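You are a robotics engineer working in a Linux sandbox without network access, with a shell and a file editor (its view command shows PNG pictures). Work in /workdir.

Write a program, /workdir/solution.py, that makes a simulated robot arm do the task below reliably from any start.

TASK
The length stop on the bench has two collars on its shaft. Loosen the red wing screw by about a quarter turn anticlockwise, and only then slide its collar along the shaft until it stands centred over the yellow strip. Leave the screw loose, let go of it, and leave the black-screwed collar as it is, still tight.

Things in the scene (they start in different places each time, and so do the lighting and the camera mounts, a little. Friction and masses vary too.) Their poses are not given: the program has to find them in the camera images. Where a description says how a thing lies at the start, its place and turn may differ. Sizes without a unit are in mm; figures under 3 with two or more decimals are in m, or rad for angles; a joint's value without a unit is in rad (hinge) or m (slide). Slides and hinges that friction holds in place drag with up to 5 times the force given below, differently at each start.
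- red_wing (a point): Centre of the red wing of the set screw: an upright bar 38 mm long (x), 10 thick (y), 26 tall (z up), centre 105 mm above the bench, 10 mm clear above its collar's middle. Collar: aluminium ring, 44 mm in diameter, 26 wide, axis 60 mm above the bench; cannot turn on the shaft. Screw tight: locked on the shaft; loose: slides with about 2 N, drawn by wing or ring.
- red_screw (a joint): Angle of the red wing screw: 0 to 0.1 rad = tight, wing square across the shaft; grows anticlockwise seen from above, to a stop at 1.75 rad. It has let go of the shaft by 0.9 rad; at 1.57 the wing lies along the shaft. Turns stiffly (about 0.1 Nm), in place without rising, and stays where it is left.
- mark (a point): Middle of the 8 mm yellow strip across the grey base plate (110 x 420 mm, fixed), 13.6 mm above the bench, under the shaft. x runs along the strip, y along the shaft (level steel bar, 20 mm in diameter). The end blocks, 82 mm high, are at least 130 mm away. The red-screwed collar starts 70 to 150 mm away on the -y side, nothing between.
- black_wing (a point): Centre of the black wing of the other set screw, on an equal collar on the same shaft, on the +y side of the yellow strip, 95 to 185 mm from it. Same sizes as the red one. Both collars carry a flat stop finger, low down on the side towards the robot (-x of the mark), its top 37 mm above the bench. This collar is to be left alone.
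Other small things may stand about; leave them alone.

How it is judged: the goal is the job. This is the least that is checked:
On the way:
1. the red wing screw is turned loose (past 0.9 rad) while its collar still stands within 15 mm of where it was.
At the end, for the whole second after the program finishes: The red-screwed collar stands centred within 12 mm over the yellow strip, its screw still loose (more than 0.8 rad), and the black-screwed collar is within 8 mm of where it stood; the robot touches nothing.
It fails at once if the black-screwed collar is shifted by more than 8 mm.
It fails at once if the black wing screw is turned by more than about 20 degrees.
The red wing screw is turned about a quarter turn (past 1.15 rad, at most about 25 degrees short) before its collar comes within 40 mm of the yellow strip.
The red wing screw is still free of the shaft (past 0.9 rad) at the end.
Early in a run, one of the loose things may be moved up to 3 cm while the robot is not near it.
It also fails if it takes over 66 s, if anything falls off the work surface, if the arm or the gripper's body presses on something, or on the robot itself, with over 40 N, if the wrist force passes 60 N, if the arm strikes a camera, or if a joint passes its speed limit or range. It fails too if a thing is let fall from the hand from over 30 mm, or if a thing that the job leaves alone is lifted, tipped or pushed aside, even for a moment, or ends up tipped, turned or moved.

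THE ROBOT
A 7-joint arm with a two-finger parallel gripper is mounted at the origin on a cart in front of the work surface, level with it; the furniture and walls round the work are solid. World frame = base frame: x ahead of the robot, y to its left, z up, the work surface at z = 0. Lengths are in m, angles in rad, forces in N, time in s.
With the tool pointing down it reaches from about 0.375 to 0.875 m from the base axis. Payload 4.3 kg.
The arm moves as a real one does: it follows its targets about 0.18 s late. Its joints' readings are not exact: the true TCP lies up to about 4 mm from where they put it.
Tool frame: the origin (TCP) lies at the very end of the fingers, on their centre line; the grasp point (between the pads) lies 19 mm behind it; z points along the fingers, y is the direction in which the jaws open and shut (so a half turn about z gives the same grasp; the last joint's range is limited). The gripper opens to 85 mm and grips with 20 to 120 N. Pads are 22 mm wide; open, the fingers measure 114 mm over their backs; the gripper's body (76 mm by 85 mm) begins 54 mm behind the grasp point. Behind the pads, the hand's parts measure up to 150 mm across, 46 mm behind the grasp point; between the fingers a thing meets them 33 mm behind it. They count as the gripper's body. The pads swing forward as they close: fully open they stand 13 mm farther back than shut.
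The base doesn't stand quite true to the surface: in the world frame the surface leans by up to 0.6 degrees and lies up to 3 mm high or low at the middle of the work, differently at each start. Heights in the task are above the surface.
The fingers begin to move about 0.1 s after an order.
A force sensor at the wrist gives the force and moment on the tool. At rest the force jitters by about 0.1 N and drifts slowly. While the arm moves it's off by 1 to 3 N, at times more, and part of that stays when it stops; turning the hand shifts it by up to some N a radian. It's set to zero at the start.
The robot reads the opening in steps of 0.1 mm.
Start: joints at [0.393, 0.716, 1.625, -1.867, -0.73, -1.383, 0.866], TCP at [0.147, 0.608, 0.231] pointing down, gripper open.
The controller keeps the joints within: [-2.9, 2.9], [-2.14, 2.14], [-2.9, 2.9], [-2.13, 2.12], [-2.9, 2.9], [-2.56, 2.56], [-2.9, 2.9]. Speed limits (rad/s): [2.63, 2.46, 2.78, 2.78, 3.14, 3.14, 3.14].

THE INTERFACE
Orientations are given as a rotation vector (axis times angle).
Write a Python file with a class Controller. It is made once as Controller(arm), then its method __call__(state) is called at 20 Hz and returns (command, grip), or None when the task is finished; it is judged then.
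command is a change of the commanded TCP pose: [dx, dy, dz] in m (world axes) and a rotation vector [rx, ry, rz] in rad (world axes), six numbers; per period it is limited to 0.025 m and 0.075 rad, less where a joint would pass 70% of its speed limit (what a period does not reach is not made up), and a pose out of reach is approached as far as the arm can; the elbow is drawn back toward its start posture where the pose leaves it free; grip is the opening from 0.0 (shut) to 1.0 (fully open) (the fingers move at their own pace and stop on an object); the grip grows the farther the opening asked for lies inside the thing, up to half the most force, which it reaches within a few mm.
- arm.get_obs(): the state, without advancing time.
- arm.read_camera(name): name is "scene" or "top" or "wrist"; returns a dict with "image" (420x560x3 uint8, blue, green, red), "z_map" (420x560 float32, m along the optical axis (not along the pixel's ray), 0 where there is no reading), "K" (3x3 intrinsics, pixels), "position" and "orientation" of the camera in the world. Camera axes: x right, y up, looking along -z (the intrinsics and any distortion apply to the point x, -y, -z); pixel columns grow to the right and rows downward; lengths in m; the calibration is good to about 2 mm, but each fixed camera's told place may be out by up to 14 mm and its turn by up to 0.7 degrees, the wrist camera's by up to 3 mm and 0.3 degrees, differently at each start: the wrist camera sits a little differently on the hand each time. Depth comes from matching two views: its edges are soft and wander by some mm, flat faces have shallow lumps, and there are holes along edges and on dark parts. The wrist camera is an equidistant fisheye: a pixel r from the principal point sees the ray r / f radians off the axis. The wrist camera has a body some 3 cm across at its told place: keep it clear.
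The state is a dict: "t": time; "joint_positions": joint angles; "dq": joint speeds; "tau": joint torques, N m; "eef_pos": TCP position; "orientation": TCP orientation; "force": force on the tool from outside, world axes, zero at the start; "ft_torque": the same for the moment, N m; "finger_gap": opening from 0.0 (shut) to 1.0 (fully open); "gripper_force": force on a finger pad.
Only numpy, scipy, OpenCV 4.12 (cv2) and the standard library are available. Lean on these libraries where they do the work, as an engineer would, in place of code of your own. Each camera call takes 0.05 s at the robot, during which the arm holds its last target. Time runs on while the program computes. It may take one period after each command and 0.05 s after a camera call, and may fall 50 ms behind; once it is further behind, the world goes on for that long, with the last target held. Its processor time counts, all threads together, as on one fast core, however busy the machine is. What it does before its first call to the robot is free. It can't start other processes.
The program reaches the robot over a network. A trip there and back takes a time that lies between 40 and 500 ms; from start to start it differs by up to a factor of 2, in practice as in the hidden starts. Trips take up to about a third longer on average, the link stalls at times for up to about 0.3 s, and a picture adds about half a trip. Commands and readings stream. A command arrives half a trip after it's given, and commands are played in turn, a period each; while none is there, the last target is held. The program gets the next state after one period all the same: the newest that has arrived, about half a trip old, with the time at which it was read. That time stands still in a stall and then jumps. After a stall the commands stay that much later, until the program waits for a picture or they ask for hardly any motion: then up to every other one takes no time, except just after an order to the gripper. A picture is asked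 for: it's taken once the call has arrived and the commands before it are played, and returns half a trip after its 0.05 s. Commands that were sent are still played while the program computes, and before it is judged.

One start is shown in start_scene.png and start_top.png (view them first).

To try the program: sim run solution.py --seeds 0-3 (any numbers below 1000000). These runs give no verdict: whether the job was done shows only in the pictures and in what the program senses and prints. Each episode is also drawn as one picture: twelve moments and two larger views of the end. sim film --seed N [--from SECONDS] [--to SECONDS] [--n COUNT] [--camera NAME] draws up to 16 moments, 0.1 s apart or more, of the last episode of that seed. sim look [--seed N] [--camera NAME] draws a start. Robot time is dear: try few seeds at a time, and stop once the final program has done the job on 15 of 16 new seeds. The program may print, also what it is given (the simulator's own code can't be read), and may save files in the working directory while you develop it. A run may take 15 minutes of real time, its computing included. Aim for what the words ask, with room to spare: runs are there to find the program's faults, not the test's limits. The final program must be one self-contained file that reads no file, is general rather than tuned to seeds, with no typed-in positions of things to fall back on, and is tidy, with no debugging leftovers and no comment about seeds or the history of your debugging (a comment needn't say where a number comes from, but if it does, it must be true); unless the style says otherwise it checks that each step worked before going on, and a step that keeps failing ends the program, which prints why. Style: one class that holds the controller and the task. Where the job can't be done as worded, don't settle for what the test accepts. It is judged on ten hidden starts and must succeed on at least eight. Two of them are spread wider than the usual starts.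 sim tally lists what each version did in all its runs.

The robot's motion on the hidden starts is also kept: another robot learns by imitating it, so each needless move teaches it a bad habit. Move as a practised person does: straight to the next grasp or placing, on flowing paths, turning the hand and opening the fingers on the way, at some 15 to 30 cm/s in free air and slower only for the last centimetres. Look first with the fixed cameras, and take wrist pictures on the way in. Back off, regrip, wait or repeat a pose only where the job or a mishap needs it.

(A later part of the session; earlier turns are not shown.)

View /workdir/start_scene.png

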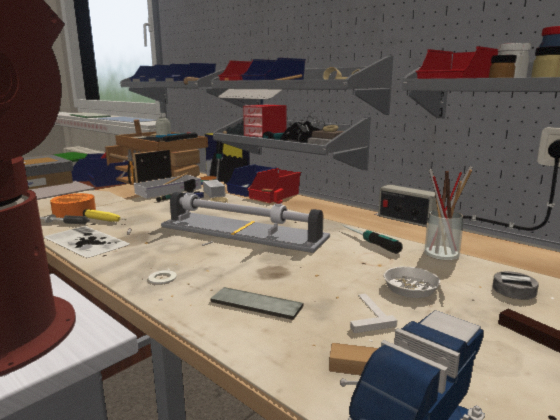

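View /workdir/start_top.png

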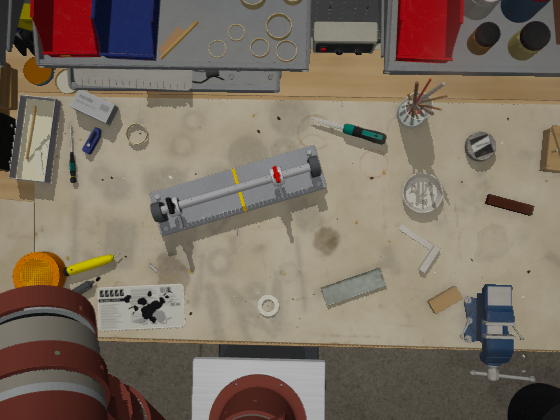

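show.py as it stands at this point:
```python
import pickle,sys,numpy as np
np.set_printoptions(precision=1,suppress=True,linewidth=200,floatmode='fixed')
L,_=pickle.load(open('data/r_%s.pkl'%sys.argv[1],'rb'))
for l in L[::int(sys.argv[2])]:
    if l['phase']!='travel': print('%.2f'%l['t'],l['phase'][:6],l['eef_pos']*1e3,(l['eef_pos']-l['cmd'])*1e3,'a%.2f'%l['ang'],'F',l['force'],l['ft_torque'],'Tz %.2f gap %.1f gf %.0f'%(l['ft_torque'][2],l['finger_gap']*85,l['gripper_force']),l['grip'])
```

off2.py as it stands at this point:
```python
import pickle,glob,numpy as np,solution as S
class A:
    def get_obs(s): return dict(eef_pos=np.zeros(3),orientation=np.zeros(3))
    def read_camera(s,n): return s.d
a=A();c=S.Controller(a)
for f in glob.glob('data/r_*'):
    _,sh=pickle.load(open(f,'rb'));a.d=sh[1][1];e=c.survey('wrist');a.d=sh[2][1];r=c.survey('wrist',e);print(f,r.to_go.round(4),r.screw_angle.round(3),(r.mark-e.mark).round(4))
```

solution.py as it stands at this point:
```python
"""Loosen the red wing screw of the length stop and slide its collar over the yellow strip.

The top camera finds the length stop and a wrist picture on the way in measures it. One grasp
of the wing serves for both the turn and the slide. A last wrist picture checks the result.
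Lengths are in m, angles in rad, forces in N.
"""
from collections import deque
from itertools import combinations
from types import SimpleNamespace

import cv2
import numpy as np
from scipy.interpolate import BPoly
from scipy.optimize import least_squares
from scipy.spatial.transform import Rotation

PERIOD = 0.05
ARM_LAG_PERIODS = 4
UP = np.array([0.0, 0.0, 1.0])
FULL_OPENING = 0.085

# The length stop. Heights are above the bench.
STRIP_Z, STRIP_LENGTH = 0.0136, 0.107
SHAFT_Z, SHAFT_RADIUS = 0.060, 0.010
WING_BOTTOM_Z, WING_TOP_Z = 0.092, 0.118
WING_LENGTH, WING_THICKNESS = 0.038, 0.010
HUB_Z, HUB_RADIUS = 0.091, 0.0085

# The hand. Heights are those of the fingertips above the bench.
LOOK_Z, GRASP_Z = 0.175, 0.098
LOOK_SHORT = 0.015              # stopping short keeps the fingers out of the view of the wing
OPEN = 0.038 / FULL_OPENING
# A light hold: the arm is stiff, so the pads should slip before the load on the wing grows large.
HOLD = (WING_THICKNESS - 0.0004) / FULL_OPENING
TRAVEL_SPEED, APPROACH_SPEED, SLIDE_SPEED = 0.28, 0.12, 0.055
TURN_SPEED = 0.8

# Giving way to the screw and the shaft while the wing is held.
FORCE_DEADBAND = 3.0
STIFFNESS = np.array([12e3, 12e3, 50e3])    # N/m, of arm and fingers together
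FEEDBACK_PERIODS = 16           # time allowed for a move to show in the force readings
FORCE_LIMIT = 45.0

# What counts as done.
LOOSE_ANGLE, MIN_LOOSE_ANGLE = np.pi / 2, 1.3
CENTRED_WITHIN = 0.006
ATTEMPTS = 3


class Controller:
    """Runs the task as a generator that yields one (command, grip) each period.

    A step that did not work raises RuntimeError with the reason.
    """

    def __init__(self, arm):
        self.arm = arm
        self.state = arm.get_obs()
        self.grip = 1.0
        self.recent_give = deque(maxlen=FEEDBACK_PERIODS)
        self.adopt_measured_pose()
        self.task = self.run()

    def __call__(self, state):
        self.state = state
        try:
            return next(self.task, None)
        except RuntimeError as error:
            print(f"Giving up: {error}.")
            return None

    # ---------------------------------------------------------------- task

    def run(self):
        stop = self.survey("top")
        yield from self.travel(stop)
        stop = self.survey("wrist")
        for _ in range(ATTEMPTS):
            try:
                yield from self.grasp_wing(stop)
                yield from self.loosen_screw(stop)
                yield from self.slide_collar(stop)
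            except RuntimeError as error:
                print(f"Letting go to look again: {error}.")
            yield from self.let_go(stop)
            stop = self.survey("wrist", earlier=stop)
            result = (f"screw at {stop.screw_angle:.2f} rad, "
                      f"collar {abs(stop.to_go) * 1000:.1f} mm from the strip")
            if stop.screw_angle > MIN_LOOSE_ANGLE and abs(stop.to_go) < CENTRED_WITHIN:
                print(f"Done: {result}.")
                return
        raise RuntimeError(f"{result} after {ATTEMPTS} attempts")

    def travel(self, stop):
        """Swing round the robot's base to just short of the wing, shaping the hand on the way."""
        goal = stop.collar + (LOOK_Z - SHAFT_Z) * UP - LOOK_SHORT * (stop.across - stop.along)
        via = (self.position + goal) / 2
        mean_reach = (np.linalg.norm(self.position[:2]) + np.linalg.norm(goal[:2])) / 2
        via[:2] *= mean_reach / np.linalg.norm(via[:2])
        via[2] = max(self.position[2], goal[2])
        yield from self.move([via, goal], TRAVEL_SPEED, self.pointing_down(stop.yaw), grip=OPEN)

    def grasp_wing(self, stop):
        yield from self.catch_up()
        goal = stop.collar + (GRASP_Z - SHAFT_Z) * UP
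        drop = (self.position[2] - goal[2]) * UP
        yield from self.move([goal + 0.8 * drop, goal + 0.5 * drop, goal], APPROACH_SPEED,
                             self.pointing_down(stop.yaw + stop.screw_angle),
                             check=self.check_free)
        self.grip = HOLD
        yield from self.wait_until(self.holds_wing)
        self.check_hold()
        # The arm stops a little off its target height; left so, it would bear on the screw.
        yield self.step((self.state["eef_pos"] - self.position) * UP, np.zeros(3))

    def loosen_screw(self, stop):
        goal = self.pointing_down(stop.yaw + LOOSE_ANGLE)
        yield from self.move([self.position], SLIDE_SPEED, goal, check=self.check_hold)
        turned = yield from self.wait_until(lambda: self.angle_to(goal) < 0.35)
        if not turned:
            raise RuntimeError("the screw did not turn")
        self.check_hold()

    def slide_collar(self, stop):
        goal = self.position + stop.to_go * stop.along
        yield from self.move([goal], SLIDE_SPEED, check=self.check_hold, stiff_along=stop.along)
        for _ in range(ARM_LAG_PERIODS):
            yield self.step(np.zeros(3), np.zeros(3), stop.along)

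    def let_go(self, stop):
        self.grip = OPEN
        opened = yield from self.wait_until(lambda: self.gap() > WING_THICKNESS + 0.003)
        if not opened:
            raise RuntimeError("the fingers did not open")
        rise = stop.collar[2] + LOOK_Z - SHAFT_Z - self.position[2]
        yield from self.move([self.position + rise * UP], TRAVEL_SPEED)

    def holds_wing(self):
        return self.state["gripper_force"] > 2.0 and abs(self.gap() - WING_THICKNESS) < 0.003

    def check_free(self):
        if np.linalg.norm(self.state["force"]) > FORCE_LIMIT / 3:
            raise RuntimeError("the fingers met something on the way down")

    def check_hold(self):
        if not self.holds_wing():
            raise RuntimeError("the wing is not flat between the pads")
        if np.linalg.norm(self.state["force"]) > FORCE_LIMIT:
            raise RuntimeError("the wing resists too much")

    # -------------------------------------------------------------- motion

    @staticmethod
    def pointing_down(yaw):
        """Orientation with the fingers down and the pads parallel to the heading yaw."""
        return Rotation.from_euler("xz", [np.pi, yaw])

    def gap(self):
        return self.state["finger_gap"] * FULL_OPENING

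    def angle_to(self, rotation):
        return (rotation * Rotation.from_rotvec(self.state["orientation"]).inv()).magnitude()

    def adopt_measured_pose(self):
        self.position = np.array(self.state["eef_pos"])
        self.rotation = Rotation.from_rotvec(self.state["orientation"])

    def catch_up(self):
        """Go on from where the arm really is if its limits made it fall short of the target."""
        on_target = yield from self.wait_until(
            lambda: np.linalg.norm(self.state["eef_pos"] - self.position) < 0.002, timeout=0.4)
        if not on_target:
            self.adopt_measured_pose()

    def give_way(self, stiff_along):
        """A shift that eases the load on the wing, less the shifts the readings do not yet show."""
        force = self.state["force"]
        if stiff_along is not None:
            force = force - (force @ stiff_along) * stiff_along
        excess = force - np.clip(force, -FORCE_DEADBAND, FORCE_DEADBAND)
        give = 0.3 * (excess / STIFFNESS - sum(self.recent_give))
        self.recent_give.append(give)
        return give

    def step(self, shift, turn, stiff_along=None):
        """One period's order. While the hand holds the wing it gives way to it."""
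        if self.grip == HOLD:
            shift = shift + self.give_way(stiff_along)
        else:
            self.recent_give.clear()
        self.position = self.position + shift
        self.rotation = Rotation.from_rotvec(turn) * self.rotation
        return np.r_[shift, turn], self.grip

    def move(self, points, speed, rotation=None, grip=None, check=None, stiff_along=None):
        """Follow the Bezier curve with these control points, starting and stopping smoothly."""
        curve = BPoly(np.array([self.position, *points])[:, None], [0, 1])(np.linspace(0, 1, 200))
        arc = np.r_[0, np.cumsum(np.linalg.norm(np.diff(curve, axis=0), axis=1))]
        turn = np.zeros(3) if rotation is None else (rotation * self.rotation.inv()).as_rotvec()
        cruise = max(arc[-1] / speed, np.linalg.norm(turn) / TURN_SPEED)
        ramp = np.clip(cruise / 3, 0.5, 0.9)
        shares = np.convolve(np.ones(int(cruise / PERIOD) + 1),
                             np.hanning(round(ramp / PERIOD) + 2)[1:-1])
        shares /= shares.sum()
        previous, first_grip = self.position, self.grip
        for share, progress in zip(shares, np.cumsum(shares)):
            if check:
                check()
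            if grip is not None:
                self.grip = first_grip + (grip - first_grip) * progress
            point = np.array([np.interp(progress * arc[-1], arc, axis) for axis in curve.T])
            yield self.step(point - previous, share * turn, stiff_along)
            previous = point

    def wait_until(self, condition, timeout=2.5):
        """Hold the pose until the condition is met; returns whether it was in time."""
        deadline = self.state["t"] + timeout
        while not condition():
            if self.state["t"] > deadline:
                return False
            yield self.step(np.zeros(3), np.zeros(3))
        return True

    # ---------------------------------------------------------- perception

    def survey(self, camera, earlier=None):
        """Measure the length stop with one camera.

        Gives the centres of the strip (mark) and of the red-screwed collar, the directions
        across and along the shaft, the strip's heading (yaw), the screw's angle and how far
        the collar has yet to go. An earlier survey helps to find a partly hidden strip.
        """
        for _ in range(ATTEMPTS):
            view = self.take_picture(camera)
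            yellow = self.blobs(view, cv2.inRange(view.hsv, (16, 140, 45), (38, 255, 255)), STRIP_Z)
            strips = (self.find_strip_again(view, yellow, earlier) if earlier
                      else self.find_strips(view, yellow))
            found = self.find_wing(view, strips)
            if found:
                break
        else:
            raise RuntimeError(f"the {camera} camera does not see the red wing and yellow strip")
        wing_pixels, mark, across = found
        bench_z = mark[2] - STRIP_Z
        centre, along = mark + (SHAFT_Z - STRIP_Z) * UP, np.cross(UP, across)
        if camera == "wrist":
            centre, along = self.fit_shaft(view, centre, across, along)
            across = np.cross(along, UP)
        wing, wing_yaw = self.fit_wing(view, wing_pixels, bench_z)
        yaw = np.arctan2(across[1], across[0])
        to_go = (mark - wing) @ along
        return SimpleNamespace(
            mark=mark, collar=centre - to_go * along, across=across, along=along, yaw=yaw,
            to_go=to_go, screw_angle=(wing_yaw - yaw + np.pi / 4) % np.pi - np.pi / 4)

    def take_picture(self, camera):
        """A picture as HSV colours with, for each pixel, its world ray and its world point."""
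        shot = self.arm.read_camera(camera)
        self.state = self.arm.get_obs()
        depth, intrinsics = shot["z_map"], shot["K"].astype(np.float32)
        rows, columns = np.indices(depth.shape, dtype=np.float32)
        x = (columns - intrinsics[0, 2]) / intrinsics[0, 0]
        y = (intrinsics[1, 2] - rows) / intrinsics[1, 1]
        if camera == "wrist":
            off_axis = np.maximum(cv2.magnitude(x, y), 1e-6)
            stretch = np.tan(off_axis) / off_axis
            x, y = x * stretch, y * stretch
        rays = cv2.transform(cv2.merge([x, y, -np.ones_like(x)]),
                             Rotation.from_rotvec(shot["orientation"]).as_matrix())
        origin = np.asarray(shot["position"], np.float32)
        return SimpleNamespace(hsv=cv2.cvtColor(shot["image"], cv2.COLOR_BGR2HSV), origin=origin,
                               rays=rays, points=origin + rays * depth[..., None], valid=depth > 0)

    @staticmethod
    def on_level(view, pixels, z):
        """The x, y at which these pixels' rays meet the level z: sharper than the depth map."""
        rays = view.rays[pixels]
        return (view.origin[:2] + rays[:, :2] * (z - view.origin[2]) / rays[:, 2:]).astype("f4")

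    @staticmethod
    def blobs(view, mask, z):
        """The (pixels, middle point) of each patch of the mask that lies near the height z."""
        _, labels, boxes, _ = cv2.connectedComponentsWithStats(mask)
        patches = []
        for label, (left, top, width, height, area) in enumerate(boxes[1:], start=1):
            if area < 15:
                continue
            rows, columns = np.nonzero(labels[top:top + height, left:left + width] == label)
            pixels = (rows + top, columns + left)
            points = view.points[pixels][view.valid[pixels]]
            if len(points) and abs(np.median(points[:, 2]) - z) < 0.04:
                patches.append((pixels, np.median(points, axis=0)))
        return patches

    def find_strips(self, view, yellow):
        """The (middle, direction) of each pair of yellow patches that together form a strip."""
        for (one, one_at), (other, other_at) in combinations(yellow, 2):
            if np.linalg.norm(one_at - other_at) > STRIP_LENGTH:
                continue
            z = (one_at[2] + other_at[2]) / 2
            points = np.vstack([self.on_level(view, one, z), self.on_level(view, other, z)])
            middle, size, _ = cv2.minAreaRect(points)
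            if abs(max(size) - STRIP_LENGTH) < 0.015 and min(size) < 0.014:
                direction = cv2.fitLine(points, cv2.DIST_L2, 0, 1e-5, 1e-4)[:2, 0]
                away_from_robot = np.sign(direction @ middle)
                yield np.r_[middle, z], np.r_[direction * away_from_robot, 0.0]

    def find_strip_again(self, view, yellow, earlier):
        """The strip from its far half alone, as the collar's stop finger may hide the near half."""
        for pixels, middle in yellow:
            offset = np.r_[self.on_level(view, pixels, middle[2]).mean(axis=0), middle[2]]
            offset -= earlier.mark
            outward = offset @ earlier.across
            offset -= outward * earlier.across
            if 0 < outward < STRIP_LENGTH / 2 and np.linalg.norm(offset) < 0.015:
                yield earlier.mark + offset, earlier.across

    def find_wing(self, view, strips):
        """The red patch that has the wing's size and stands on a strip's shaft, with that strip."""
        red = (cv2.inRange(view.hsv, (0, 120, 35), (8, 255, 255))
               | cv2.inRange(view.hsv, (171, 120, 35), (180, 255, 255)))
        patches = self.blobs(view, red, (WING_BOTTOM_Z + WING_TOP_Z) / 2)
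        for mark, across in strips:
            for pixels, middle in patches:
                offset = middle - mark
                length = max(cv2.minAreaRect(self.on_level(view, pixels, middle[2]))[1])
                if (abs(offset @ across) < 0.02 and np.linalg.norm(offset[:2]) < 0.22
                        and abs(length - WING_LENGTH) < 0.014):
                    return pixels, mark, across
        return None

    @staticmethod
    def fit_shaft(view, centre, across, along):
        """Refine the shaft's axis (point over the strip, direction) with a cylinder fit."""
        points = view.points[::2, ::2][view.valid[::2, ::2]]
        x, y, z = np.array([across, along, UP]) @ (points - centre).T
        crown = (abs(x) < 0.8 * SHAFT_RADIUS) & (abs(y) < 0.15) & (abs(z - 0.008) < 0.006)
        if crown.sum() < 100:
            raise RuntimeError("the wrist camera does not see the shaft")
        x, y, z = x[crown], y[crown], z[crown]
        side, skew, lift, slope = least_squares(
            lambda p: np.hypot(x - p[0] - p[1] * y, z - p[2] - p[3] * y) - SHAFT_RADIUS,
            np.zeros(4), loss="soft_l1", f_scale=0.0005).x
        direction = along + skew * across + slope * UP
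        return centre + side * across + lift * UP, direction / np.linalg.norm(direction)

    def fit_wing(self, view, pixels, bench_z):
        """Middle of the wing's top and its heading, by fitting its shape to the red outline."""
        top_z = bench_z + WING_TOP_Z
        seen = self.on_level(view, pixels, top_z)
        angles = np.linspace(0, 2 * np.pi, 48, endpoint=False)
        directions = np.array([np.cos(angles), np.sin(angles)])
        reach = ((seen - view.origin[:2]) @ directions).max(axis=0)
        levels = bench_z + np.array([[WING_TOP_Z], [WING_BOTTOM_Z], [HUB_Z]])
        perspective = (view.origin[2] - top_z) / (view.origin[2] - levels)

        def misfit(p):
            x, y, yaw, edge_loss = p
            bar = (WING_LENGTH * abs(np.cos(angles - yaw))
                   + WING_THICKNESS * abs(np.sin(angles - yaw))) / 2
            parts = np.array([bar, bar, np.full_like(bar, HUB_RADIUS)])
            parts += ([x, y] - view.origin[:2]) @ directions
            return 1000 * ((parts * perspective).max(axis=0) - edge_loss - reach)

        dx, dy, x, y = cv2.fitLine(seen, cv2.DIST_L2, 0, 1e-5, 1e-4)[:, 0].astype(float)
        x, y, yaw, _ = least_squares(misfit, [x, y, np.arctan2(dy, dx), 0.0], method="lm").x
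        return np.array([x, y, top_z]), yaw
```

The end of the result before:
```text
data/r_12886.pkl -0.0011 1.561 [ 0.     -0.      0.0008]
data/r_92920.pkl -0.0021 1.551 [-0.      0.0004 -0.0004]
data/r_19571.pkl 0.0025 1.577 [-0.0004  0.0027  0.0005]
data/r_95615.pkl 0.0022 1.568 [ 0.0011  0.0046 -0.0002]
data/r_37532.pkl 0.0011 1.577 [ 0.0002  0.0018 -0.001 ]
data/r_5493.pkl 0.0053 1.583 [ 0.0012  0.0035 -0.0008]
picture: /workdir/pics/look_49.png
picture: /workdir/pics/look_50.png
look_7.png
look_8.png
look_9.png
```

```bash
cd /workdir; python3 - <<'E'
import cv2,numpy as np
R=[]
for i in range(1,51):
    im=cv2.resize(cv2.imread('pics/look_%d.png'%i),(560,420));h=cv2.cvtColor(im,cv2.COLOR_BGR2HSV)
    r=cv2.inRange(h,(0,170,90),(6,255,255));r[:105]=0;r[300:]=0;r[:,:130]=0;r[:,400:]=0
    n,l,st,c=cv2.connectedComponentsWithStats(r);w=c[1+st[1:,4].argmax()]
    y=np.argwhere(cv2.inRange(h,(20,200,70),(35,255,255)))[:,::-1];y=y[np.linalg.norm(y-w,axis=1)<85]
    d=np.linalg.svd(y-y.mean(0))[2][0];R.append((i+9,*w.round(),round(np.degrees(np.arctan(d[0]/d[1])))))
R=np.array(R,int)
for k in (1,2,3): o=R[R[:,k].argsort()];print(k,o[:3].tolist(),o[-3:].tolist())
E
```

```bash
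cd /workdir; python3 - <<'E'
import pickle,numpy as np,cv2
o=[]
for i in (12886,92920,19571,95615,37532,5493):
    _,sh=pickle.load(open('data/r_%s.pkl'%i,'rb'));im=sh[1][1]['image'][235:325,175:335]
    o.append(np.vstack([cv2.convertScaleAbs(im,alpha=2),np.dstack([(im.max(2)<28)*255]*3).astype('u1')]))
cv2.imwrite('a.png',cv2.resize(np.vstack([np.hstack(o[:3]),np.hstack(o[3:])]),None,fx=3.5,fy=3.5,interpolation=0))
E
```

View /workdir/a.png

```text
1 [[10, 237, 232, -3], [14, 241, 159, 20], [35, 245, 231, -19]] [[44, 337, 221, 18], [54, 346, 252, 3], [53, 347, 211, -21]]
2 [[30, 281, 144, 18], [13, 275, 153, 3], [26, 275, 154, 20]] [[21, 311, 250, 1], [54, 346, 252, 3], [12, 298, 260, -17]]
3 [[25, 315, 222, -23], [11, 301, 247, -22], [51, 285, 230, -21]] [[14, 241, 159, 20], [50, 255, 161, 20], [59, 332, 221, 23]]
```

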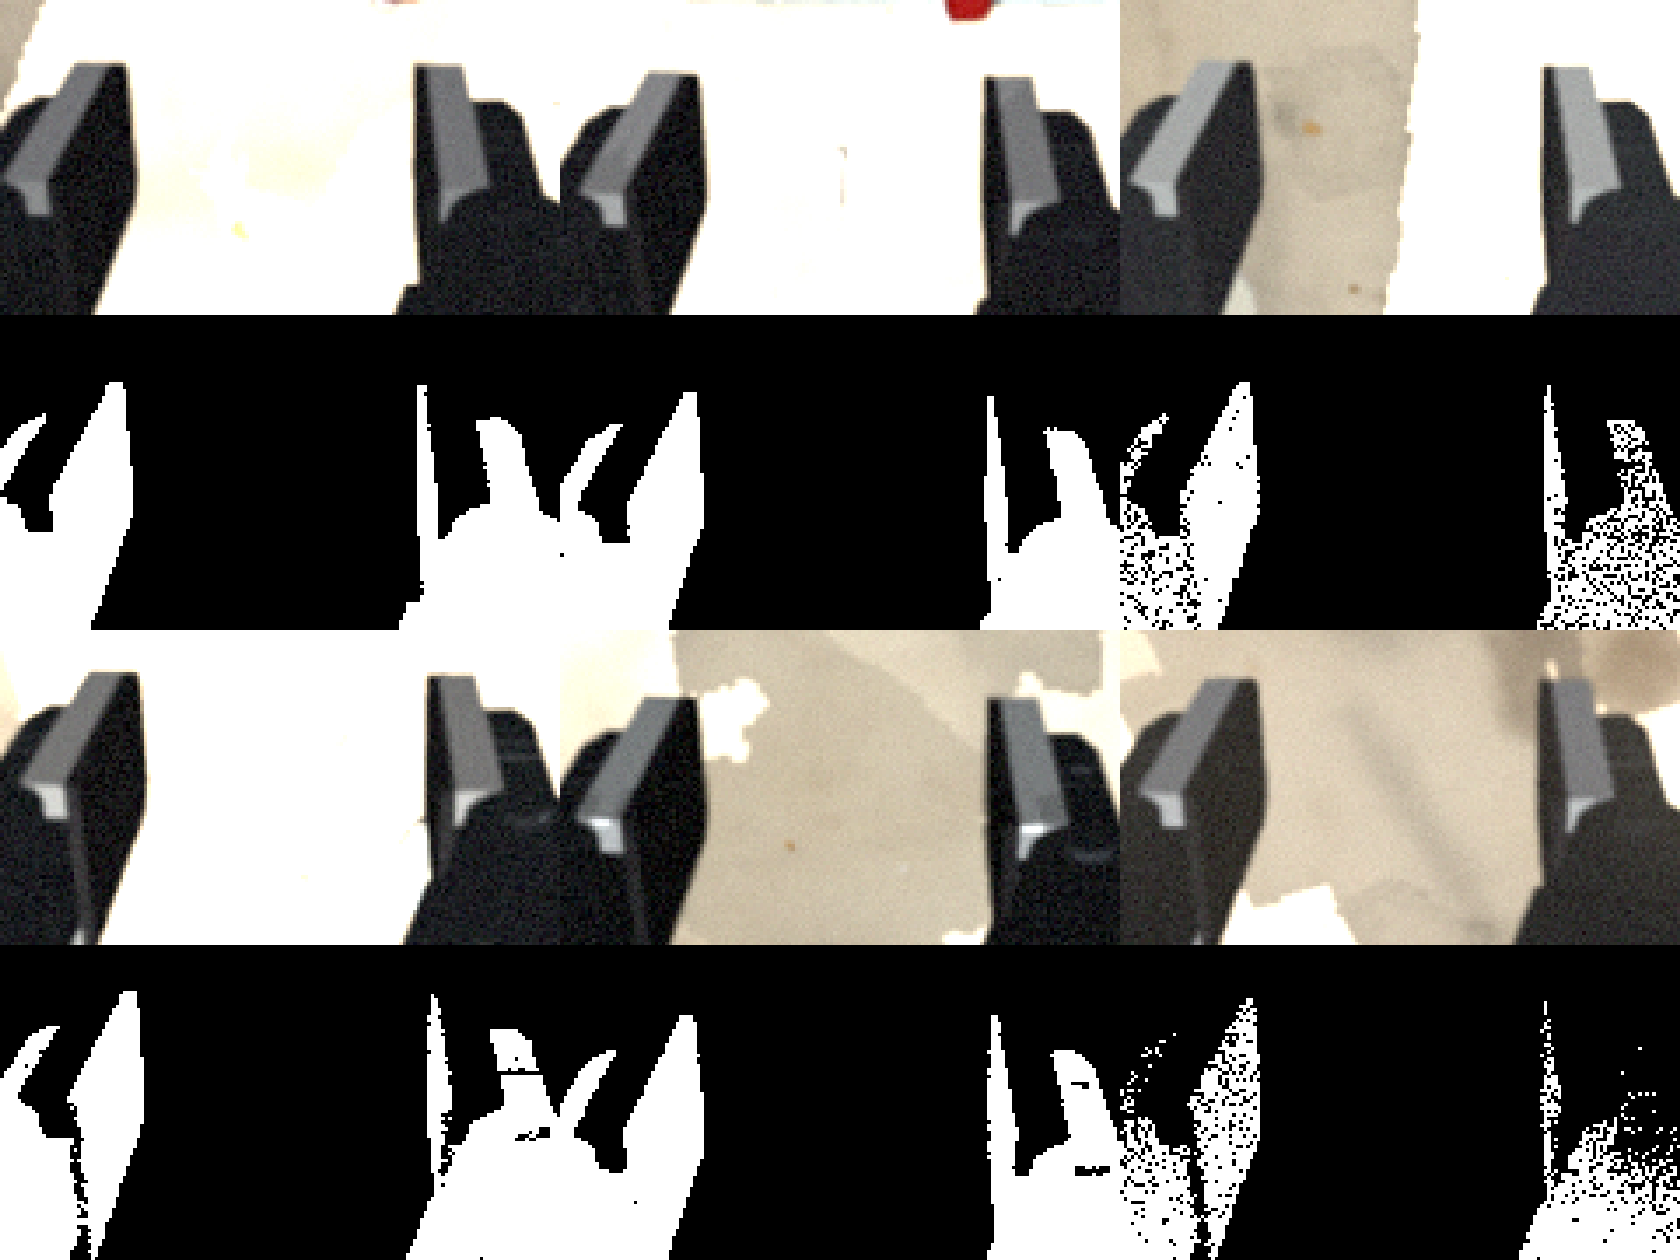

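```bash
cd /workdir; cat solution.py tail.py > dev.py; for s in 11-12 30 53-54 59; do sim run dev.py --seeds $s | grep -v "printed\| top "; done
```

```text
seed 11: ran (15.47 s)
  peaks (forces smoothed over 0.04 s; joint_speed as a share of its limit): {'wrist_N': 29.13, 'joint_speed': 0.66}
    4.59 wrist [ 0.4645 -0.0949  0.0566] yaw -0.381 slope -0.0026 togo 0.1192 screw 0.033 lag [-0.0003  0.0009  0.0003]
    13.95 wrist [0.5127 0.0158 0.0561] yaw -0.383 slope 0.0017 togo 0.0007 screw 1.544 lag [0.0021 0.0004 0.0012]
    Done: screw at 1.54 rad, collar 0.7 mm from the strip.
    id 4095 travel 3.6s F3 | grasp_ 1.9s F31 | loosen 2.6s F24 | slide_ 3.1s F30 | let_go 1.2s F7 | end 0.1s F1
    qmax [0.39 0.72 1.71 2.12 0.73 1.38 1.05] dq [0.7 1.  1.8 0.4 1.  0.8 0.9]
    drag -1.9 gf0 11.3 gfslide 13.6 gap 9.9 Tz -0.26
seed 12: ran (16.19 s)
  peaks (forces smoothed over 0.04 s; joint_speed as a share of its limit): {'wrist_N': 36.23, 'joint_speed': 0.71}
    4.53 wrist [ 0.4184 -0.1049  0.0641] yaw -0.260 slope 0.0002 togo 0.1376 screw 0.014 lag [-0.0037  0.0068  0.    ]
    RESYNC [-0.0034  0.0052 -0.0001]
    14.75 wrist [0.4518 0.0278 0.0636] yaw -0.265 slope -0.0020 togo 0.0053 screw 1.541 lag [ 0.0006  0.0004 -0.    ]
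    Done: screw at 1.54 rad, collar 5.3 mm from the strip.
    id 2793 travel 3.6s F4 | grasp_ 2.3s F4 | loosen 2.6s F37 | slide_ 3.6s F30 | let_go 1.2s F15 | end 0.1s F1
    qmax [0.47 0.72 1.71 2.12 0.73 1.38 1.43] dq [0.8 1.1 2.  0.4 1.  0.9 1. ]
    drag -1.8 gf0 9.3 gfslide 12.8 gap 9.8 Tz -0.42
seed 11 drawn, picture: /workdir/pics/film_26_11.png
seed 12 drawn, picture: /workdir/pics/film_26_12.png
2 run
seed 30: ran (15.82 s)
  peaks (forces smoothed over 0.04 s; joint_speed as a share of its limit): {'wrist_N': 26.44, 'joint_speed': 0.24}
    4.74 wrist [ 0.6623 -0.0424  0.0583] yaw 0.318 slope 0.0021 togo 0.1322 screw 0.024 lag [-0.0003  0.001   0.0006]
    14.37 wrist [0.6216 0.0826 0.0572] yaw 0.318 slope 0.0017 togo 0.0019 screw 1.553 lag [ 0.0004 -0.0001 -0.0003]
    Done: screw at 1.55 rad, collar 1.9 mm from the strip.
    id 39121 travel 3.9s F3 | grasp_ 1.9s F6 | loosen 2.6s F20 | slide_ 3.4s F27 | let_go 1.2s F9 | end 0.1s F2
    qmax [0.93 1.04 1.71 2.09 1.06 1.39 0.98] dq [0.6 0.3 0.2 0.2 0.3 0.1 0.8]
    drag -1.9 gf0 11.0 gfslide 10.8 gap 9.8 Tz -0.26
seed 30 drawn, picture: /workdir/pics/film_27_30.png
1 run
seed 53: ran (16.57 s)
  peaks (forces smoothed over 0.04 s; joint_speed as a share of its limit): {'wrist_N': 25.8, 'joint_speed': 0.45}
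    5.20 wrist [ 0.5251 -0.185   0.0606] yaw -0.361 slope 0.0003 togo 0.1495 screw 0.022 lag [0.0003 0.001  0.0009]
    15.12 wrist [ 0.5742 -0.0445  0.0597] yaw -0.362 slope 0.0016 togo 0.0039 screw 1.563 lag [-0.0006 -0.0003 -0.0006]
    Done: screw at 1.56 rad, collar 3.9 mm from the strip.
    id 88011 travel 4.0s F4 | grasp_ 1.8s F3 | loosen 2.6s F27 | slide_ 3.8s F14 | let_go 1.2s F13 | end 0.1s F1
    qmax [0.94 0.72 1.71 2.12 0.73 1.38 0.93] dq [0.7 0.8 1.3 0.3 0.7 0.6 0.8]
    drag -1.9 gf0 10.1 gfslide 12.0 gap 9.8 Tz -0.27
seed 54: ran (16.87 s)
  peaks (forces smoothed over 0.04 s; joint_speed as a share of its limit): {'wrist_N': 24.23, 'joint_speed': 0.64}
    5.21 wrist [ 0.4397 -0.2037  0.0573] yaw 0.056 slope 0.0044 togo 0.1443 screw 0.024 lag [-0.0008  0.0011  0.0005]
    15.34 wrist [ 0.4296 -0.0586  0.0581] yaw 0.055 slope 0.0083 togo 0.0001 screw 1.561 lag [-0.0007 -0.0004 -0.0004]
    Done: screw at 1.56 rad, collar 0.1 mm from the strip.
    id 2599 travel 4.0s F3 | grasp_ 2.1s F2 | loosen 2.6s F12 | slide_ 3.7s F25 | let_go 1.3s F21 | end 0.1s F1
    qmax [0.61 0.72 1.74 2.12 0.73 1.38 1.68] dq [0.7 1.1 1.8 0.4 1.  0.9 1.2]
    drag -2.0 gf0 9.8 gfslide 10.6 gap 9.8 Tz -0.28
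seed 53 drawn, picture: /workdir/pics/film_29_53.png
seed 54 drawn, picture: /workdir/pics/film_29_54.png
2 run
seed 59: ran (14.69 s)
  peaks (forces smoothed over 0.04 s; joint_speed as a share of its limit): {'wrist_N': 24.99, 'joint_speed': 0.53}
    4.85 wrist [ 0.5196 -0.1827  0.0612] yaw 0.370 slope -0.0064 togo 0.0851 screw 0.021 lag [-0.0012  0.0003  0.0005]
    13.25 wrist [ 0.4882 -0.1046  0.0606] yaw 0.371 slope -0.0100 togo 0.0031 screw 1.568 lag [ 0.0005 -0.0002  0.0007]
    Done: screw at 1.57 rad, collar 3.1 mm from the strip.
    id 42456 travel 4.0s F3 | grasp_ 2.0s F15 | loosen 2.6s F25 | slide_ 2.2s F22 | let_go 1.2s F19 | end 0.1s F2
    qmax [0.9  0.72 1.76 2.12 0.73 1.38 1.71] dq [0.7 1.  1.5 0.3 0.9 0.8 1.1]
    drag -1.7 gf0 10.0 gfslide 9.6 gap 9.8 Tz -0.21
seed 59 drawn, picture: /workdir/pics/film_30_59.png
1 run
```

```bash
cd /workdir; for i in 4095 42456; do python3 show.py $i 1 | grep -A6 grasp_ | tail -16|cut -c1-150; echo; done; python3 show.py 2793 5 | grep "loosen\|slide"
```

View /workdir/pics/film_26_12.png

```text
6.06 grasp_ [468.6 -94.2 113.7] [ 4.1  0.6 19.1] a0.01 F [0.1 0.3 0.4] [-0.0 -0.0  0.0] Tz 0.01 gap 38.0 gf 0 0.11294117647058824
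6.14 grasp_ [466.5 -93.9 105.3] [ 2.0  1.0 10.7] a0.00 F [ 0.4 -0.1 -0.1] [ 0.0 -0.0  0.0] Tz 0.01 gap 38.0 gf 0 0.11294117647058824
6.18 grasp_ [465.3 -93.9 101.8] [0.7 1.0 7.2] a0.00 F [-0.7  0.5 -0.3] [ 0.0 -0.0  0.0] Tz 0.00 gap 38.0 gf 0 0.11294117647058824
6.23 grasp_ [464.1 -94.2  98.6] [-0.4  0.6  4.0] a0.00 F [-0.2 -0.0 -0.7] [0.0 0.0 0.0] Tz 0.00 gap 38.0 gf 0 0.11294117647058824
6.28 grasp_ [463.5 -94.8  96.6] [-1.0  0.0  2.0] a0.00 F [-0.4  0.1 -0.4] [-0.0 -0.0  0.0] Tz 0.01 gap 38.0 gf 0 0.11294117647058824
6.33 grasp_ [463.5 -95.3  95.7] [-1.0 -0.4  1.1] a0.00 F [-0.1 -0.2 -0.4] [-0.0 -0.0 -0.0] Tz -0.00 gap 36.6 gf 0 0.11294117647058824
6.38 grasp_ [463.9 -95.6  95.4] [-0.7 -0.7  0.8] a0.00 F [-0.7 -0.1 -0.2] [-0.0 -0.0  0.0] Tz 0.00 gap 29.7 gf 0 0.11294117647058824
6.42 grasp_ [464.3 -95.5  95.4] [-0.3 -0.7  0.8] a0.00 F [-0.2  0.3 -0.3] [-0.0 -0.0  0.0] Tz 0.00 gap 22.3 gf 0 0.11294117647058824
6.47 grasp_ [464.6 -95.3  95.4] [ 0.0 -0.5  0.8] a0.00 F [-0.3  4.1  1.8] [ 0.7 -0.0 -0.0] Tz -0.02 gap 14.8 gf 2 0.11294117647058824
6.53 grasp_ [465.0 -94.8  95.4] [ 0.4 -0.6 -0.1] a0.00 F [ 2.3 27.8 13.1] [ 5.3 -0.5 -0.1] Tz -0.10 gap 10.0 gf 13 0.11294117647058824
6.58 loosen [465.1 -94.4  95.4] [ 0.6 -0.5 -0.1] a0.00 F [-0.4 21.3 12.1] [ 4.1  0.1 -0.1] Tz -0.11 gap 9.9 gf 12 0.11294117647058824
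6.62 loosen [465.2 -94.2  95.4] [ 0.6 -0.3 -0.1] a0.00 F [-0.9 16.0 10.8] [ 3.0  0.1 -0.1] Tz -0.13 gap 9.9 gf 11 0.11294117647058824
6.67 loosen [465.2 -94.1  95.4] [ 0.7 -0.2 -0.1] a0.00 F [-0.8 14.0 10.5] [ 2.6  0.1 -0.1] Tz -0.14 gap 9.9 gf 11 0.11294117647058824
6.72 loosen [465.2 -94.1  95.4] [ 0.7 -0.2 -0.1] a0.01 F [-0.8 13.9 10.5] [ 2.6  0.1 -0.1] Tz -0.13 gap 9.9 gf 11 0.11294117647058824
6.77 loosen [465.2 -94.1  95.4] [ 0.6 -0.2 -0.1] a0.02 F [-0.9 14.0 10.6] [ 2.6  0.1 -0.1] Tz -0.14 gap 9.9 gf 11 0.11294117647058824
6.83 loosen [465.2 -94.1  95.4] [ 0.7 -0.2 -0.1] a0.04 F [-1.0 14.1 10.6] [ 2.6  0.1 -0.1] Tz -0.14 gap 9.9 gf 11 0.11294117647058824

6.30 grasp_ [ 520.1 -180.4  109.5] [ 0.5  2.3 10.3] a0.00 F [-0.5 -0.4 -0.1] [ 0.0 -0.0 -0.0] Tz -0.01 gap 38.0 gf 0 0.11294117647058824
6.35 grasp_ [ 519.5 -180.8  105.7] [-0.1  1.8  6.5] a0.00 F [ 0.2 -1.1 -0.3] [ 0.0 -0.0 -0.0] Tz -0.01 gap 38.0 gf 0 0.11294117647058824
6.41 grasp_ [ 519.1 -181.6  102.6] [-0.5  1.1  3.5] a0.00 F [ 0.8 -1.0 -0.0] [-0.0 -0.0 -0.0] Tz -0.01 gap 38.0 gf 0 0.11294117647058824
6.47 grasp_ [ 519.1 -182.2  100.9] [-0.5  0.5  1.7] a0.00 F [ 0.5 -0.6  0.1] [-0.0 -0.0 -0.0] Tz -0.01 gap 38.0 gf 0 0.11294117647058824
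6.52 grasp_ [ 519.4 -182.4  100.3] [-0.2  0.3  1.1] a0.00 F [ 0.4 -0.5  0.2] [-0.0 -0.0 -0.0] Tz -0.01 gap 38.0 gf 0 0.11294117647058824
6.58 grasp_ [ 519.8 -182.6  100.2] [0.2 0.1 1.1] a0.00 F [ 0.5 -0.4  0.2] [-0.0 -0.0 -0.0] Tz -0.01 gap 31.0 gf 0 0.11294117647058824
6.62 grasp_ [ 519.9 -182.6  100.2] [0.3 0.0 1.0] a0.00 F [ 0.3 -0.4  0.1] [ 0.0 -0.0 -0.0] Tz -0.01 gap 23.5 gf 0 0.11294117647058824
6.67 grasp_ [ 519.9 -182.7  100.2] [0.3 0.0 1.0] a0.00 F [ 0.4 -0.5  0.3] [ 0.0 -0.0 -0.0] Tz -0.01 gap 17.2 gf 0 0.11294117647058824
6.71 grasp_ [ 519.8 -182.7  100.1] [0.2 0.0 0.9] a0.00 F [-0.2  1.1  0.8] [ 0.2  0.1 -0.0] Tz -0.01 gap 11.2 gf 1 0.11294117647058824
6.76 grasp_ [ 519.7 -182.6  100.0] [ 0.1 -0.0 -0.1] a0.00 F [ 0.1  9.5 12.2] [ 1.9 -0.0  0.0] Tz 0.03 gap 9.8 gf 9 0.11294117647058824
6.82 loosen [ 519.7 -182.5  100.0] [ 0.1 -0.1 -0.1] a0.00 F [-0.8  8.5 15.2] [1.7 0.2 0.0] Tz 0.04 gap 9.8 gf 10 0.11294117647058824
6.87 loosen [ 519.7 -182.5  100.0] [ 0.1 -0.2 -0.2] a0.00 F [-1.7  8.4 15.6] [1.6 0.4 0.0] Tz 0.04 gap 9.8 gf 10 0.11294117647058824
6.92 loosen [ 519.7 -182.5  100.0] [ 0.1 -0.2 -0.2] a0.01 F [-1.7  8.4 15.4] [1.6 0.4 0.1] Tz 0.05 gap 9.8 gf 10 0.11294117647058824
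6.97 loosen [ 519.7 -182.5  100.0] [ 0.1 -0.2 -0.2] a0.01 F [-1.6  8.4 15.6] [1.6 0.4 0.1] Tz 0.05 gap 9.8 gf 10 0.11294117647058824
7.02 loosen [ 519.7 -182.5  100.0] [ 0.1 -0.3 -0.3] a0.03 F [-1.5  8.3 15.6] [1.6 0.3 0.1] Tz 0.05 gap 9.8 gf 10 0.11294117647058824
7.07 loosen [ 519.7 -182.6  100.0] [ 0.1 -0.4 -0.3] a0.04 F [-2.2 10.4 15.1] [2.1 0.5 0.0] Tz 0.05 gap 9.8 gf 10 0.11294117647058824

6.90 loosen [ 418.8 -105.0  102.6] [ 0.3 -0.1 -0.0] a0.01 F [-1.0  2.0  4.7] [0.3 0.2 0.1] Tz 0.13 gap 9.8 gf 9 0.11294117647058824
7.19 loosen [ 418.8 -105.1  102.6] [ 0.5 -0.2 -0.1] a0.12 F [-3.4  2.7  5.8] [0.4 0.7 0.1] Tz 0.14 gap 9.8 gf 9 0.11294117647058824
7.48 loosen [ 418.9 -105.1  102.5] [ 0.5 -0.1 -0.1] a0.32 F [-4.7  1.4  8.4] [0.2 1.0 0.1] Tz 0.07 gap 9.8 gf 9 0.11294117647058824
7.73 loosen [ 419.0 -104.6  101.9] [ 0.6  0.4 -1.2] a0.45 F [-2.0  2.4 37.0] [ 0.4  0.5 -0.4] Tz -0.39 gap 9.8 gf 19 0.11294117647058824
7.96 loosen [ 418.9 -104.2  102.0] [ 0.5  0.8 -1.2] a0.50 F [-1.9  2.4 30.9] [ 0.3  0.3 -0.4] Tz -0.39 gap 9.8 gf 19 0.11294117647058824
8.23 loosen [ 418.7 -104.0  102.1] [ 0.3  0.9 -1.0] a0.48 F [-0.3  3.0 20.5] [ 0.3  0.2 -0.4] Tz -0.39 gap 9.8 gf 19 0.11294117647058824
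8.48 loosen [ 418.5 -104.0  102.1] [ 0.1  1.0 -0.9] a0.49 F [-1.3  2.8 15.9] [ 0.2  0.2 -0.4] Tz -0.40 gap 9.8 gf 19 0.11294117647058824
8.72 loosen [ 418.2 -103.9  102.1] [-0.2  1.0 -1.3] a0.51 F [-2.7  2.6 17.9] [ 0.3  0.5 -0.4] Tz -0.40 gap 9.8 gf 19 0.11294117647058824
8.97 loosen [ 418.0 -103.7  102.0] [-0.4  1.1 -1.5] a0.48 F [-4.2  6.5 24.0] [ 1.1  0.9 -0.4] Tz -0.42 gap 9.8 gf 20 0.11294117647058824
9.13 loosen [ 417.8 -103.5  102.0] [-0.5  1.1 -1.4] a0.41 F [-4.6  7.0 21.3] [ 1.3  1.1 -0.4] Tz -0.42 gap 9.8 gf 20 0.11294117647058824
9.47 slide_ [ 417.3 -103.3  102.1] [-0.7  1.4 -1.4] a0.16 F [-7.5  8.7 17.2] [ 1.4  1.4 -0.4] Tz -0.42 gap 9.8 gf 19 0.11294117647058824
9.73 slide_ [ 417.0 -103.1  102.1] [-1.8 -1.7 -1.6] a0.03 F [-7.4  7.4 16.8] [ 1.2  1.4 -0.4] Tz -0.41 gap 9.8 gf 19 0.11294117647058824
9.97 slide_ [ 417.0 -103.1  102.1] [ -4.4 -11.6  -1.7] a0.01 F [-7.6  8.0 17.7] [ 1.3  1.4 -0.4] Tz -0.42 gap 9.8 gf 19 0.11294117647058824
10.23 slide_ [ 417.0 -103.1  102.1] [ -7.7 -24.5  -1.7] a0.01 F [-7.6  7.3 17.6] [ 1.2  1.4 -0.4] Tz -0.42 gap 9.8 gf 19 0.11294117647058824
10.47 slide_ [418.2 -98.1 102.1] [ -9.8 -32.4  -1.7] a0.01 F [-7.6  0.5 15.5] [-0.2  1.5 -0.4] Tz -0.36 gap 9.8 gf 18 0.11294117647058824
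10.73 slide_ [421.1 -85.3 102.1] [-10.6 -32.6  -1.8] a0.01 F [ 0.7 -2.9 11.4] [-0.6 -0.3 -0.4] Tz -0.37 gap 9.8 gf 18 0.11294117647058824
10.94 slide_ [423.6 -74.6 102.1] [-11.7 -35.1  -1.8] a0.01 F [ 7.0 -3.6  8.8] [-0.9 -1.5 -0.4] Tz -0.36 gap 9.8 gf 18 0.11294117647058824
11.22 slide_ [427.1 -60.9 102.4] [-12.1 -34.3  -1.3] a0.01 F [  9.5  -4.8 -12.2] [-1.0 -1.9 -0.3] Tz -0.30 gap 9.8 gf 15 0.11294117647058824
11.47 slide_ [430.7 -47.6 102.5] [-11.5 -34.1  -1.0] a0.01 F [  3.3  -3.4 -20.8] [-0.8 -0.9 -0.2] Tz -0.24 gap 9.8 gf 13 0.11294117647058824
11.71 slide_ [434.5 -35.0 102.9] [-11.1 -34.5  -0.6] a0.01 F [ -4.2  -0.4 -27.5] [-0.2  0.6 -0.2] Tz -0.21 gap 9.8 gf 13 0.11294117647058824
11.98 slide_ [438.8 -19.3 102.7] [-10.3 -31.9  -0.9] a0.00 F [ -7.4  -0.4 -17.5] [-0.0  1.3 -0.3] Tz -0.27 gap 9.8 gf 16 0.11294117647058824
12.23 slide_ [442.1  -6.4 102.7] [ -9.9 -29.7  -0.6] a0.00 F [ -7.4  -0.5 -21.4] [-0.1  1.1 -0.3] Tz -0.27 gap 9.8 gf 15 0.11294117647058824
12.39 slide_ [444.2   1.8 102.7] [ -8.8 -25.9  -0.5] a0.00 F [ -6.7  -0.5 -20.6] [-0.1  1.0 -0.3] Tz -0.27 gap 9.8 gf 15 0.11294117647058824
12.72 slide_ [448.5  18.1 102.6] [ -4.3 -10.1  -0.6] a0.00 F [ -8.8   0.8 -17.8] [ 0.0  1.4 -0.3] Tz -0.28 gap 9.8 gf 16 0.11294117647058824
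```

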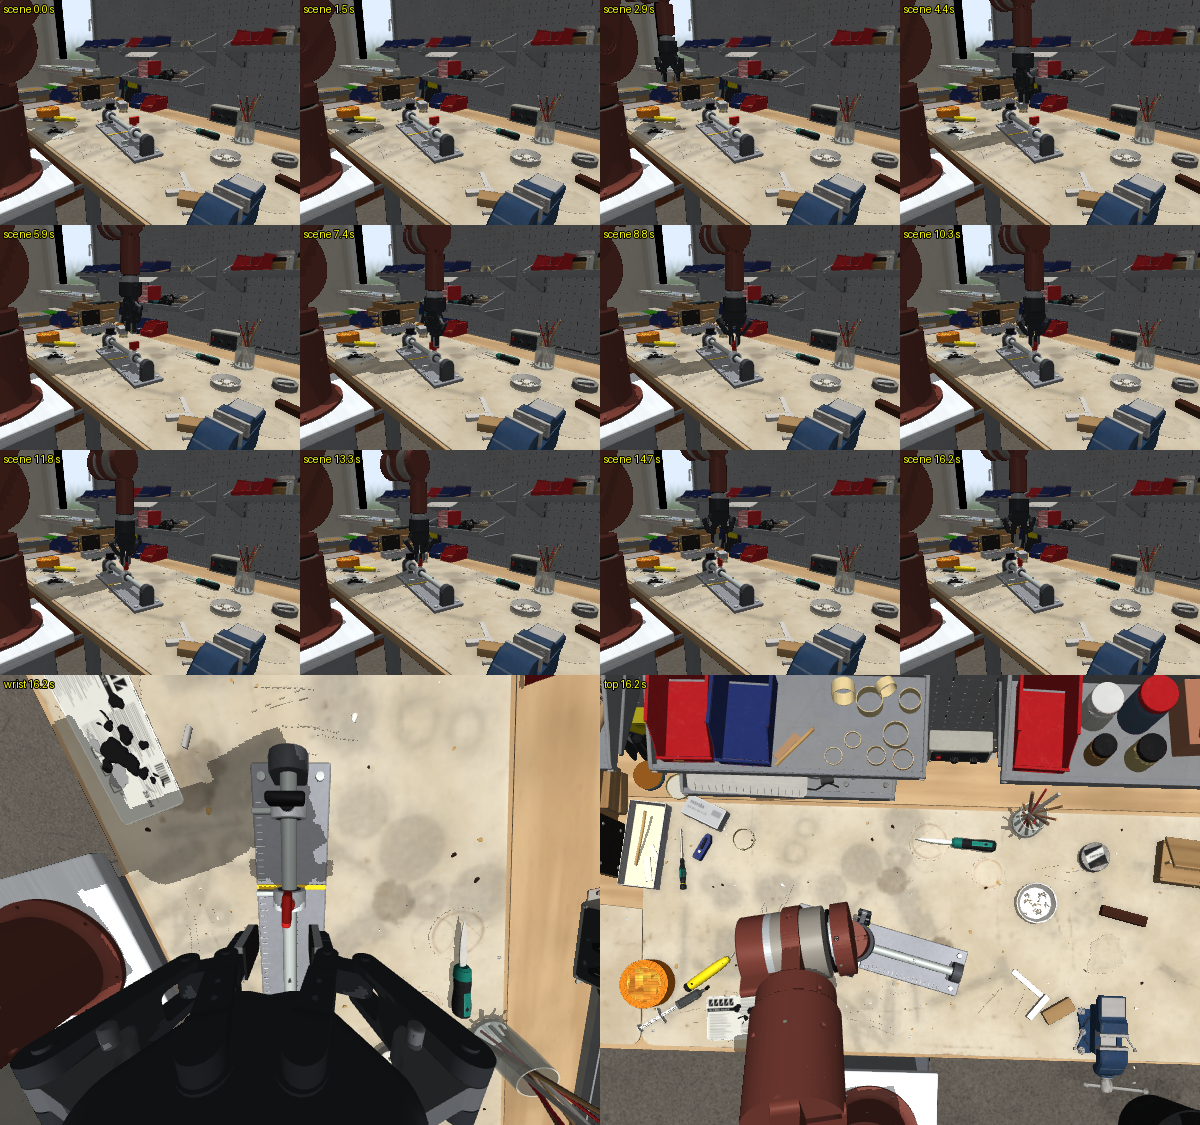

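```bash
cd /workdir; python3 - <<'E'
s=open('solution.py').read()
a='''        self.grip = HOLD
'''
assert s.count(a)==1
s=s.replace(a,'''        for left in np.linspace(0.8, 0.0, 9):   # ease in, as one pad meets the wing first
            self.grip = HOLD + (OPEN - HOLD) * left ** 2
            yield self.step()
''')
s=s.replace("def step(self, shift, turn, stiff_along=None)","def step(self, shift=STILL, turn=STILL, stiff_along=None)").replace("FULL_OPENING = 0.085","STILL = np.zeros(3)\nFULL_OPENING = 0.085")
s=s.replace("self.step(np.zeros(3), np.zeros(3), stop.along)","self.step(stiff_along=stop.along)").replace("self.step(np.zeros(3), np.zeros(3))","self.step()").replace("* UP, np.zeros(3))","* UP)").replace("turn = np.zeros(3) if","turn = STILL if")
open('solution.py','w').write(s)
E
cat >> off2.py <<'E'
    L=_;g=[l for l in L if l['phase']=='loosen_screw'][3];h=[l for l in L if l['gripper_force']>3][-1]
    print('    creep %.1f'%(1e3*((h['eef_pos']-r.collar)@r.along-(g['eef_pos']-e.collar)@e.across)),'graspoff %.1f'%(1e3*(g['eef_pos']-e.collar)@e.across),'hand short %.1f'%(1e3*(e.mark-h['eef_pos'])@e.along))
E
python3 off2.py | paste - -
cat solution.py tail.py > dry.py; cat >> dry.py <<'E'
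    def run(s):
        st=s.survey('top');st.collar=np.array([.38,-.04,.06]);st.yaw=.5;st.across=np.array([np.cos(.5),np.sin(.5),0]);st.along=np.cross(UP,st.across)
        yield from s.travel(st);s.take_picture('wrist');yield from s.catch_up()
        for p,y in ((st.collar+.038*UP,.5),(st.collar+.038*UP,2.07),(st.collar+.038*UP+[0,.08,0],2.07)):
            yield from s.move([p],.06,s.pointing_down(y));yield from s.wait_until(lambda:False,1.2)
            print(s.state['eef_pos']-s.position,s.angle_to(s.rotation),s.state['joint_positions'])
E
sim run dry.py --seeds 30
cat solution.py tail.py > retry.py; cat >> retry.py <<'E'
    n=0
    def slide_collar(s,st):
        s.n+=1
        if s.n==1: st.to_go-=.02
        yield from super().slide_collar(st)
E
sim run retry.py --seeds 11
```

```text
data/r_12886.pkl -0.0011 1.561 [ 0.     -0.      0.0008]	    creep -0.6 graspoff 0.0 hand short -0.6
data/r_88011.pkl 0.0039 1.563 [ 0.0011  0.0029 -0.0012]	    creep -0.1 graspoff 0.7 hand short 0.2
data/r_2793.pkl 0.0053 1.541 [0.0012 0.0044 0.0002]	    creep -0.3 graspoff 0.4 hand short 0.5
data/r_92920.pkl -0.0021 1.551 [-0.      0.0004 -0.0004]	    creep -1.5 graspoff 0.7 hand short -2.0
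data/r_4095.pkl 0.0007 1.544 [0.0008 0.002  0.0005]	    creep -0.6 graspoff 0.3 hand short -0.9
data/r_2599.pkl 0.0001 1.561 [-0.0001  0.0012  0.    ]	    creep 0.2 graspoff -0.1 hand short -1.2
data/r_42456.pkl 0.0031 1.568 [-0.0008  0.0019 -0.0002]	    creep 1.4 graspoff 0.2 hand short -0.4
data/r_39121.pkl 0.0019 1.553 [-0.0004  0.0012 -0.0014]	    creep 0.2 graspoff 0.6 hand short -0.2
data/r_19571.pkl 0.0025 1.577 [-0.0004  0.0027  0.0005]	    creep -0.0 graspoff 0.9 hand short -1.3
data/r_95615.pkl 0.0022 1.568 [ 0.0011  0.0046 -0.0002]	    creep -1.2 graspoff -0.5 hand short -1.3
data/r_37532.pkl 0.0011 1.577 [ 0.0002  0.0018 -0.001 ]	    creep -0.7 graspoff 0.4 hand short -1.0
data/r_5493.pkl 0.0053 1.583 [ 0.0012  0.0035 -0.0008]	    creep -0.3 graspoff 0.7 hand short 1.1
seed 30: ran (16.15 s)
  peaks (forces smoothed over 0.04 s; joint_speed as a share of its limit): {'wrist_N': 3.96, 'joint_speed': 0.73}
  printed:
    0.29 top [ 0.6478 -0.05    0.056 ] yaw 0.331 slope 0.0000 togo 0.1314 screw 0.017 lag [-0. -0. -0.]
    RESYNC [-0.0098  0.0163 -0.0015]
    [-0.0003 -0.0006  0.0001] 0.0018015494320042826 [ 0.2859  0.5312 -0.3496 -2.1134  0.3388 -0.5498 -0.8087]
    [ 0.0013 -0.0006  0.0003] 0.002142965335689481 [ 0.2642  0.5189 -0.3195 -2.1217  0.3075 -0.5427 -2.3493]
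    [ 0.0007 -0.0005  0.0002] 0.001690951223685464 [ 0.491   0.529  -0.3439 -2.1139  0.3333 -0.5488 -2.1644]
    id 39121 travel 3.2s F3 | catch_ 0.5s F2 | move 1.9s F1 | wait_u 1.2s F1 | move 2.6s F2 | wait_u 1.2s F1 | move 1.8s F1 | wait_u 1.2s F1 | end 0.1s F0
    qmax [0.76 0.72 1.75 2.12 0.73 1.38 2.35] dq [0.9 1.2 2.  0.5 1.1 0.9 1.2]
seed 30 drawn, picture: /workdir/pics/film_31_30.png
1 run
seed 11: ran (22.81 s)
  peaks (forces smoothed over 0.04 s; joint_speed as a share of its limit): {'wrist_N': 49.29, 'joint_speed': 0.66}
  printed:
    0.35 top [ 0.4469 -0.094   0.0528] yaw -0.376 slope -0.0000 togo 0.1194 screw 0.053 lag [0. 0. 0.]
    4.59 wrist [ 0.4645 -0.0949  0.0566] yaw -0.381 slope -0.0026 togo 0.1192 screw 0.033 lag [-0.0003  0.0009  0.0003]
    13.65 wrist [ 0.5053 -0.0036  0.0562] yaw -0.382 slope 0.0006 togo 0.0215 screw 1.544 lag [0.0005 0.0006 0.0003]
    Letting go to look again: the wing resists too much.
    17.48 wrist [ 0.5051 -0.0041  0.0562] yaw -0.383 slope 0.0017 togo 0.0220 screw 1.550 lag [0.0012 0.0003 0.0005]
    Letting go to look again: the wing resists too much.
    21.37 wrist [ 0.5049 -0.0046  0.0562] yaw -0.381 slope 0.0010 togo 0.0225 screw 1.550 lag [-0.0002  0.      0.0003]
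    Giving up: screw at 1.55 rad, collar 22.5 mm from the strip after 3 attempts.
    id 4095 travel 3.6s F3 | grasp_ 2.0s F11 | loosen 2.6s F18 | slide_ 2.6s F28 | let_go 1.2s F14 | grasp_ 2.0s F36 | let_go 1.3s F54 | grasp_ 1.9s F44 | let_go 1.3s F55 | end 0.1s F2
    qmax [0.39 0.72 1.71 2.12 0.73 1.38 1.05] dq [0.7 1.  1.8 0.4 1.  0.8 0.9]
    drag -1.9 gf0 11.1 gfslide 13.5 gap 9.9 Tz -0.26
seed 11 drawn, picture: /workdir/pics/film_32_11.png
1 run
```

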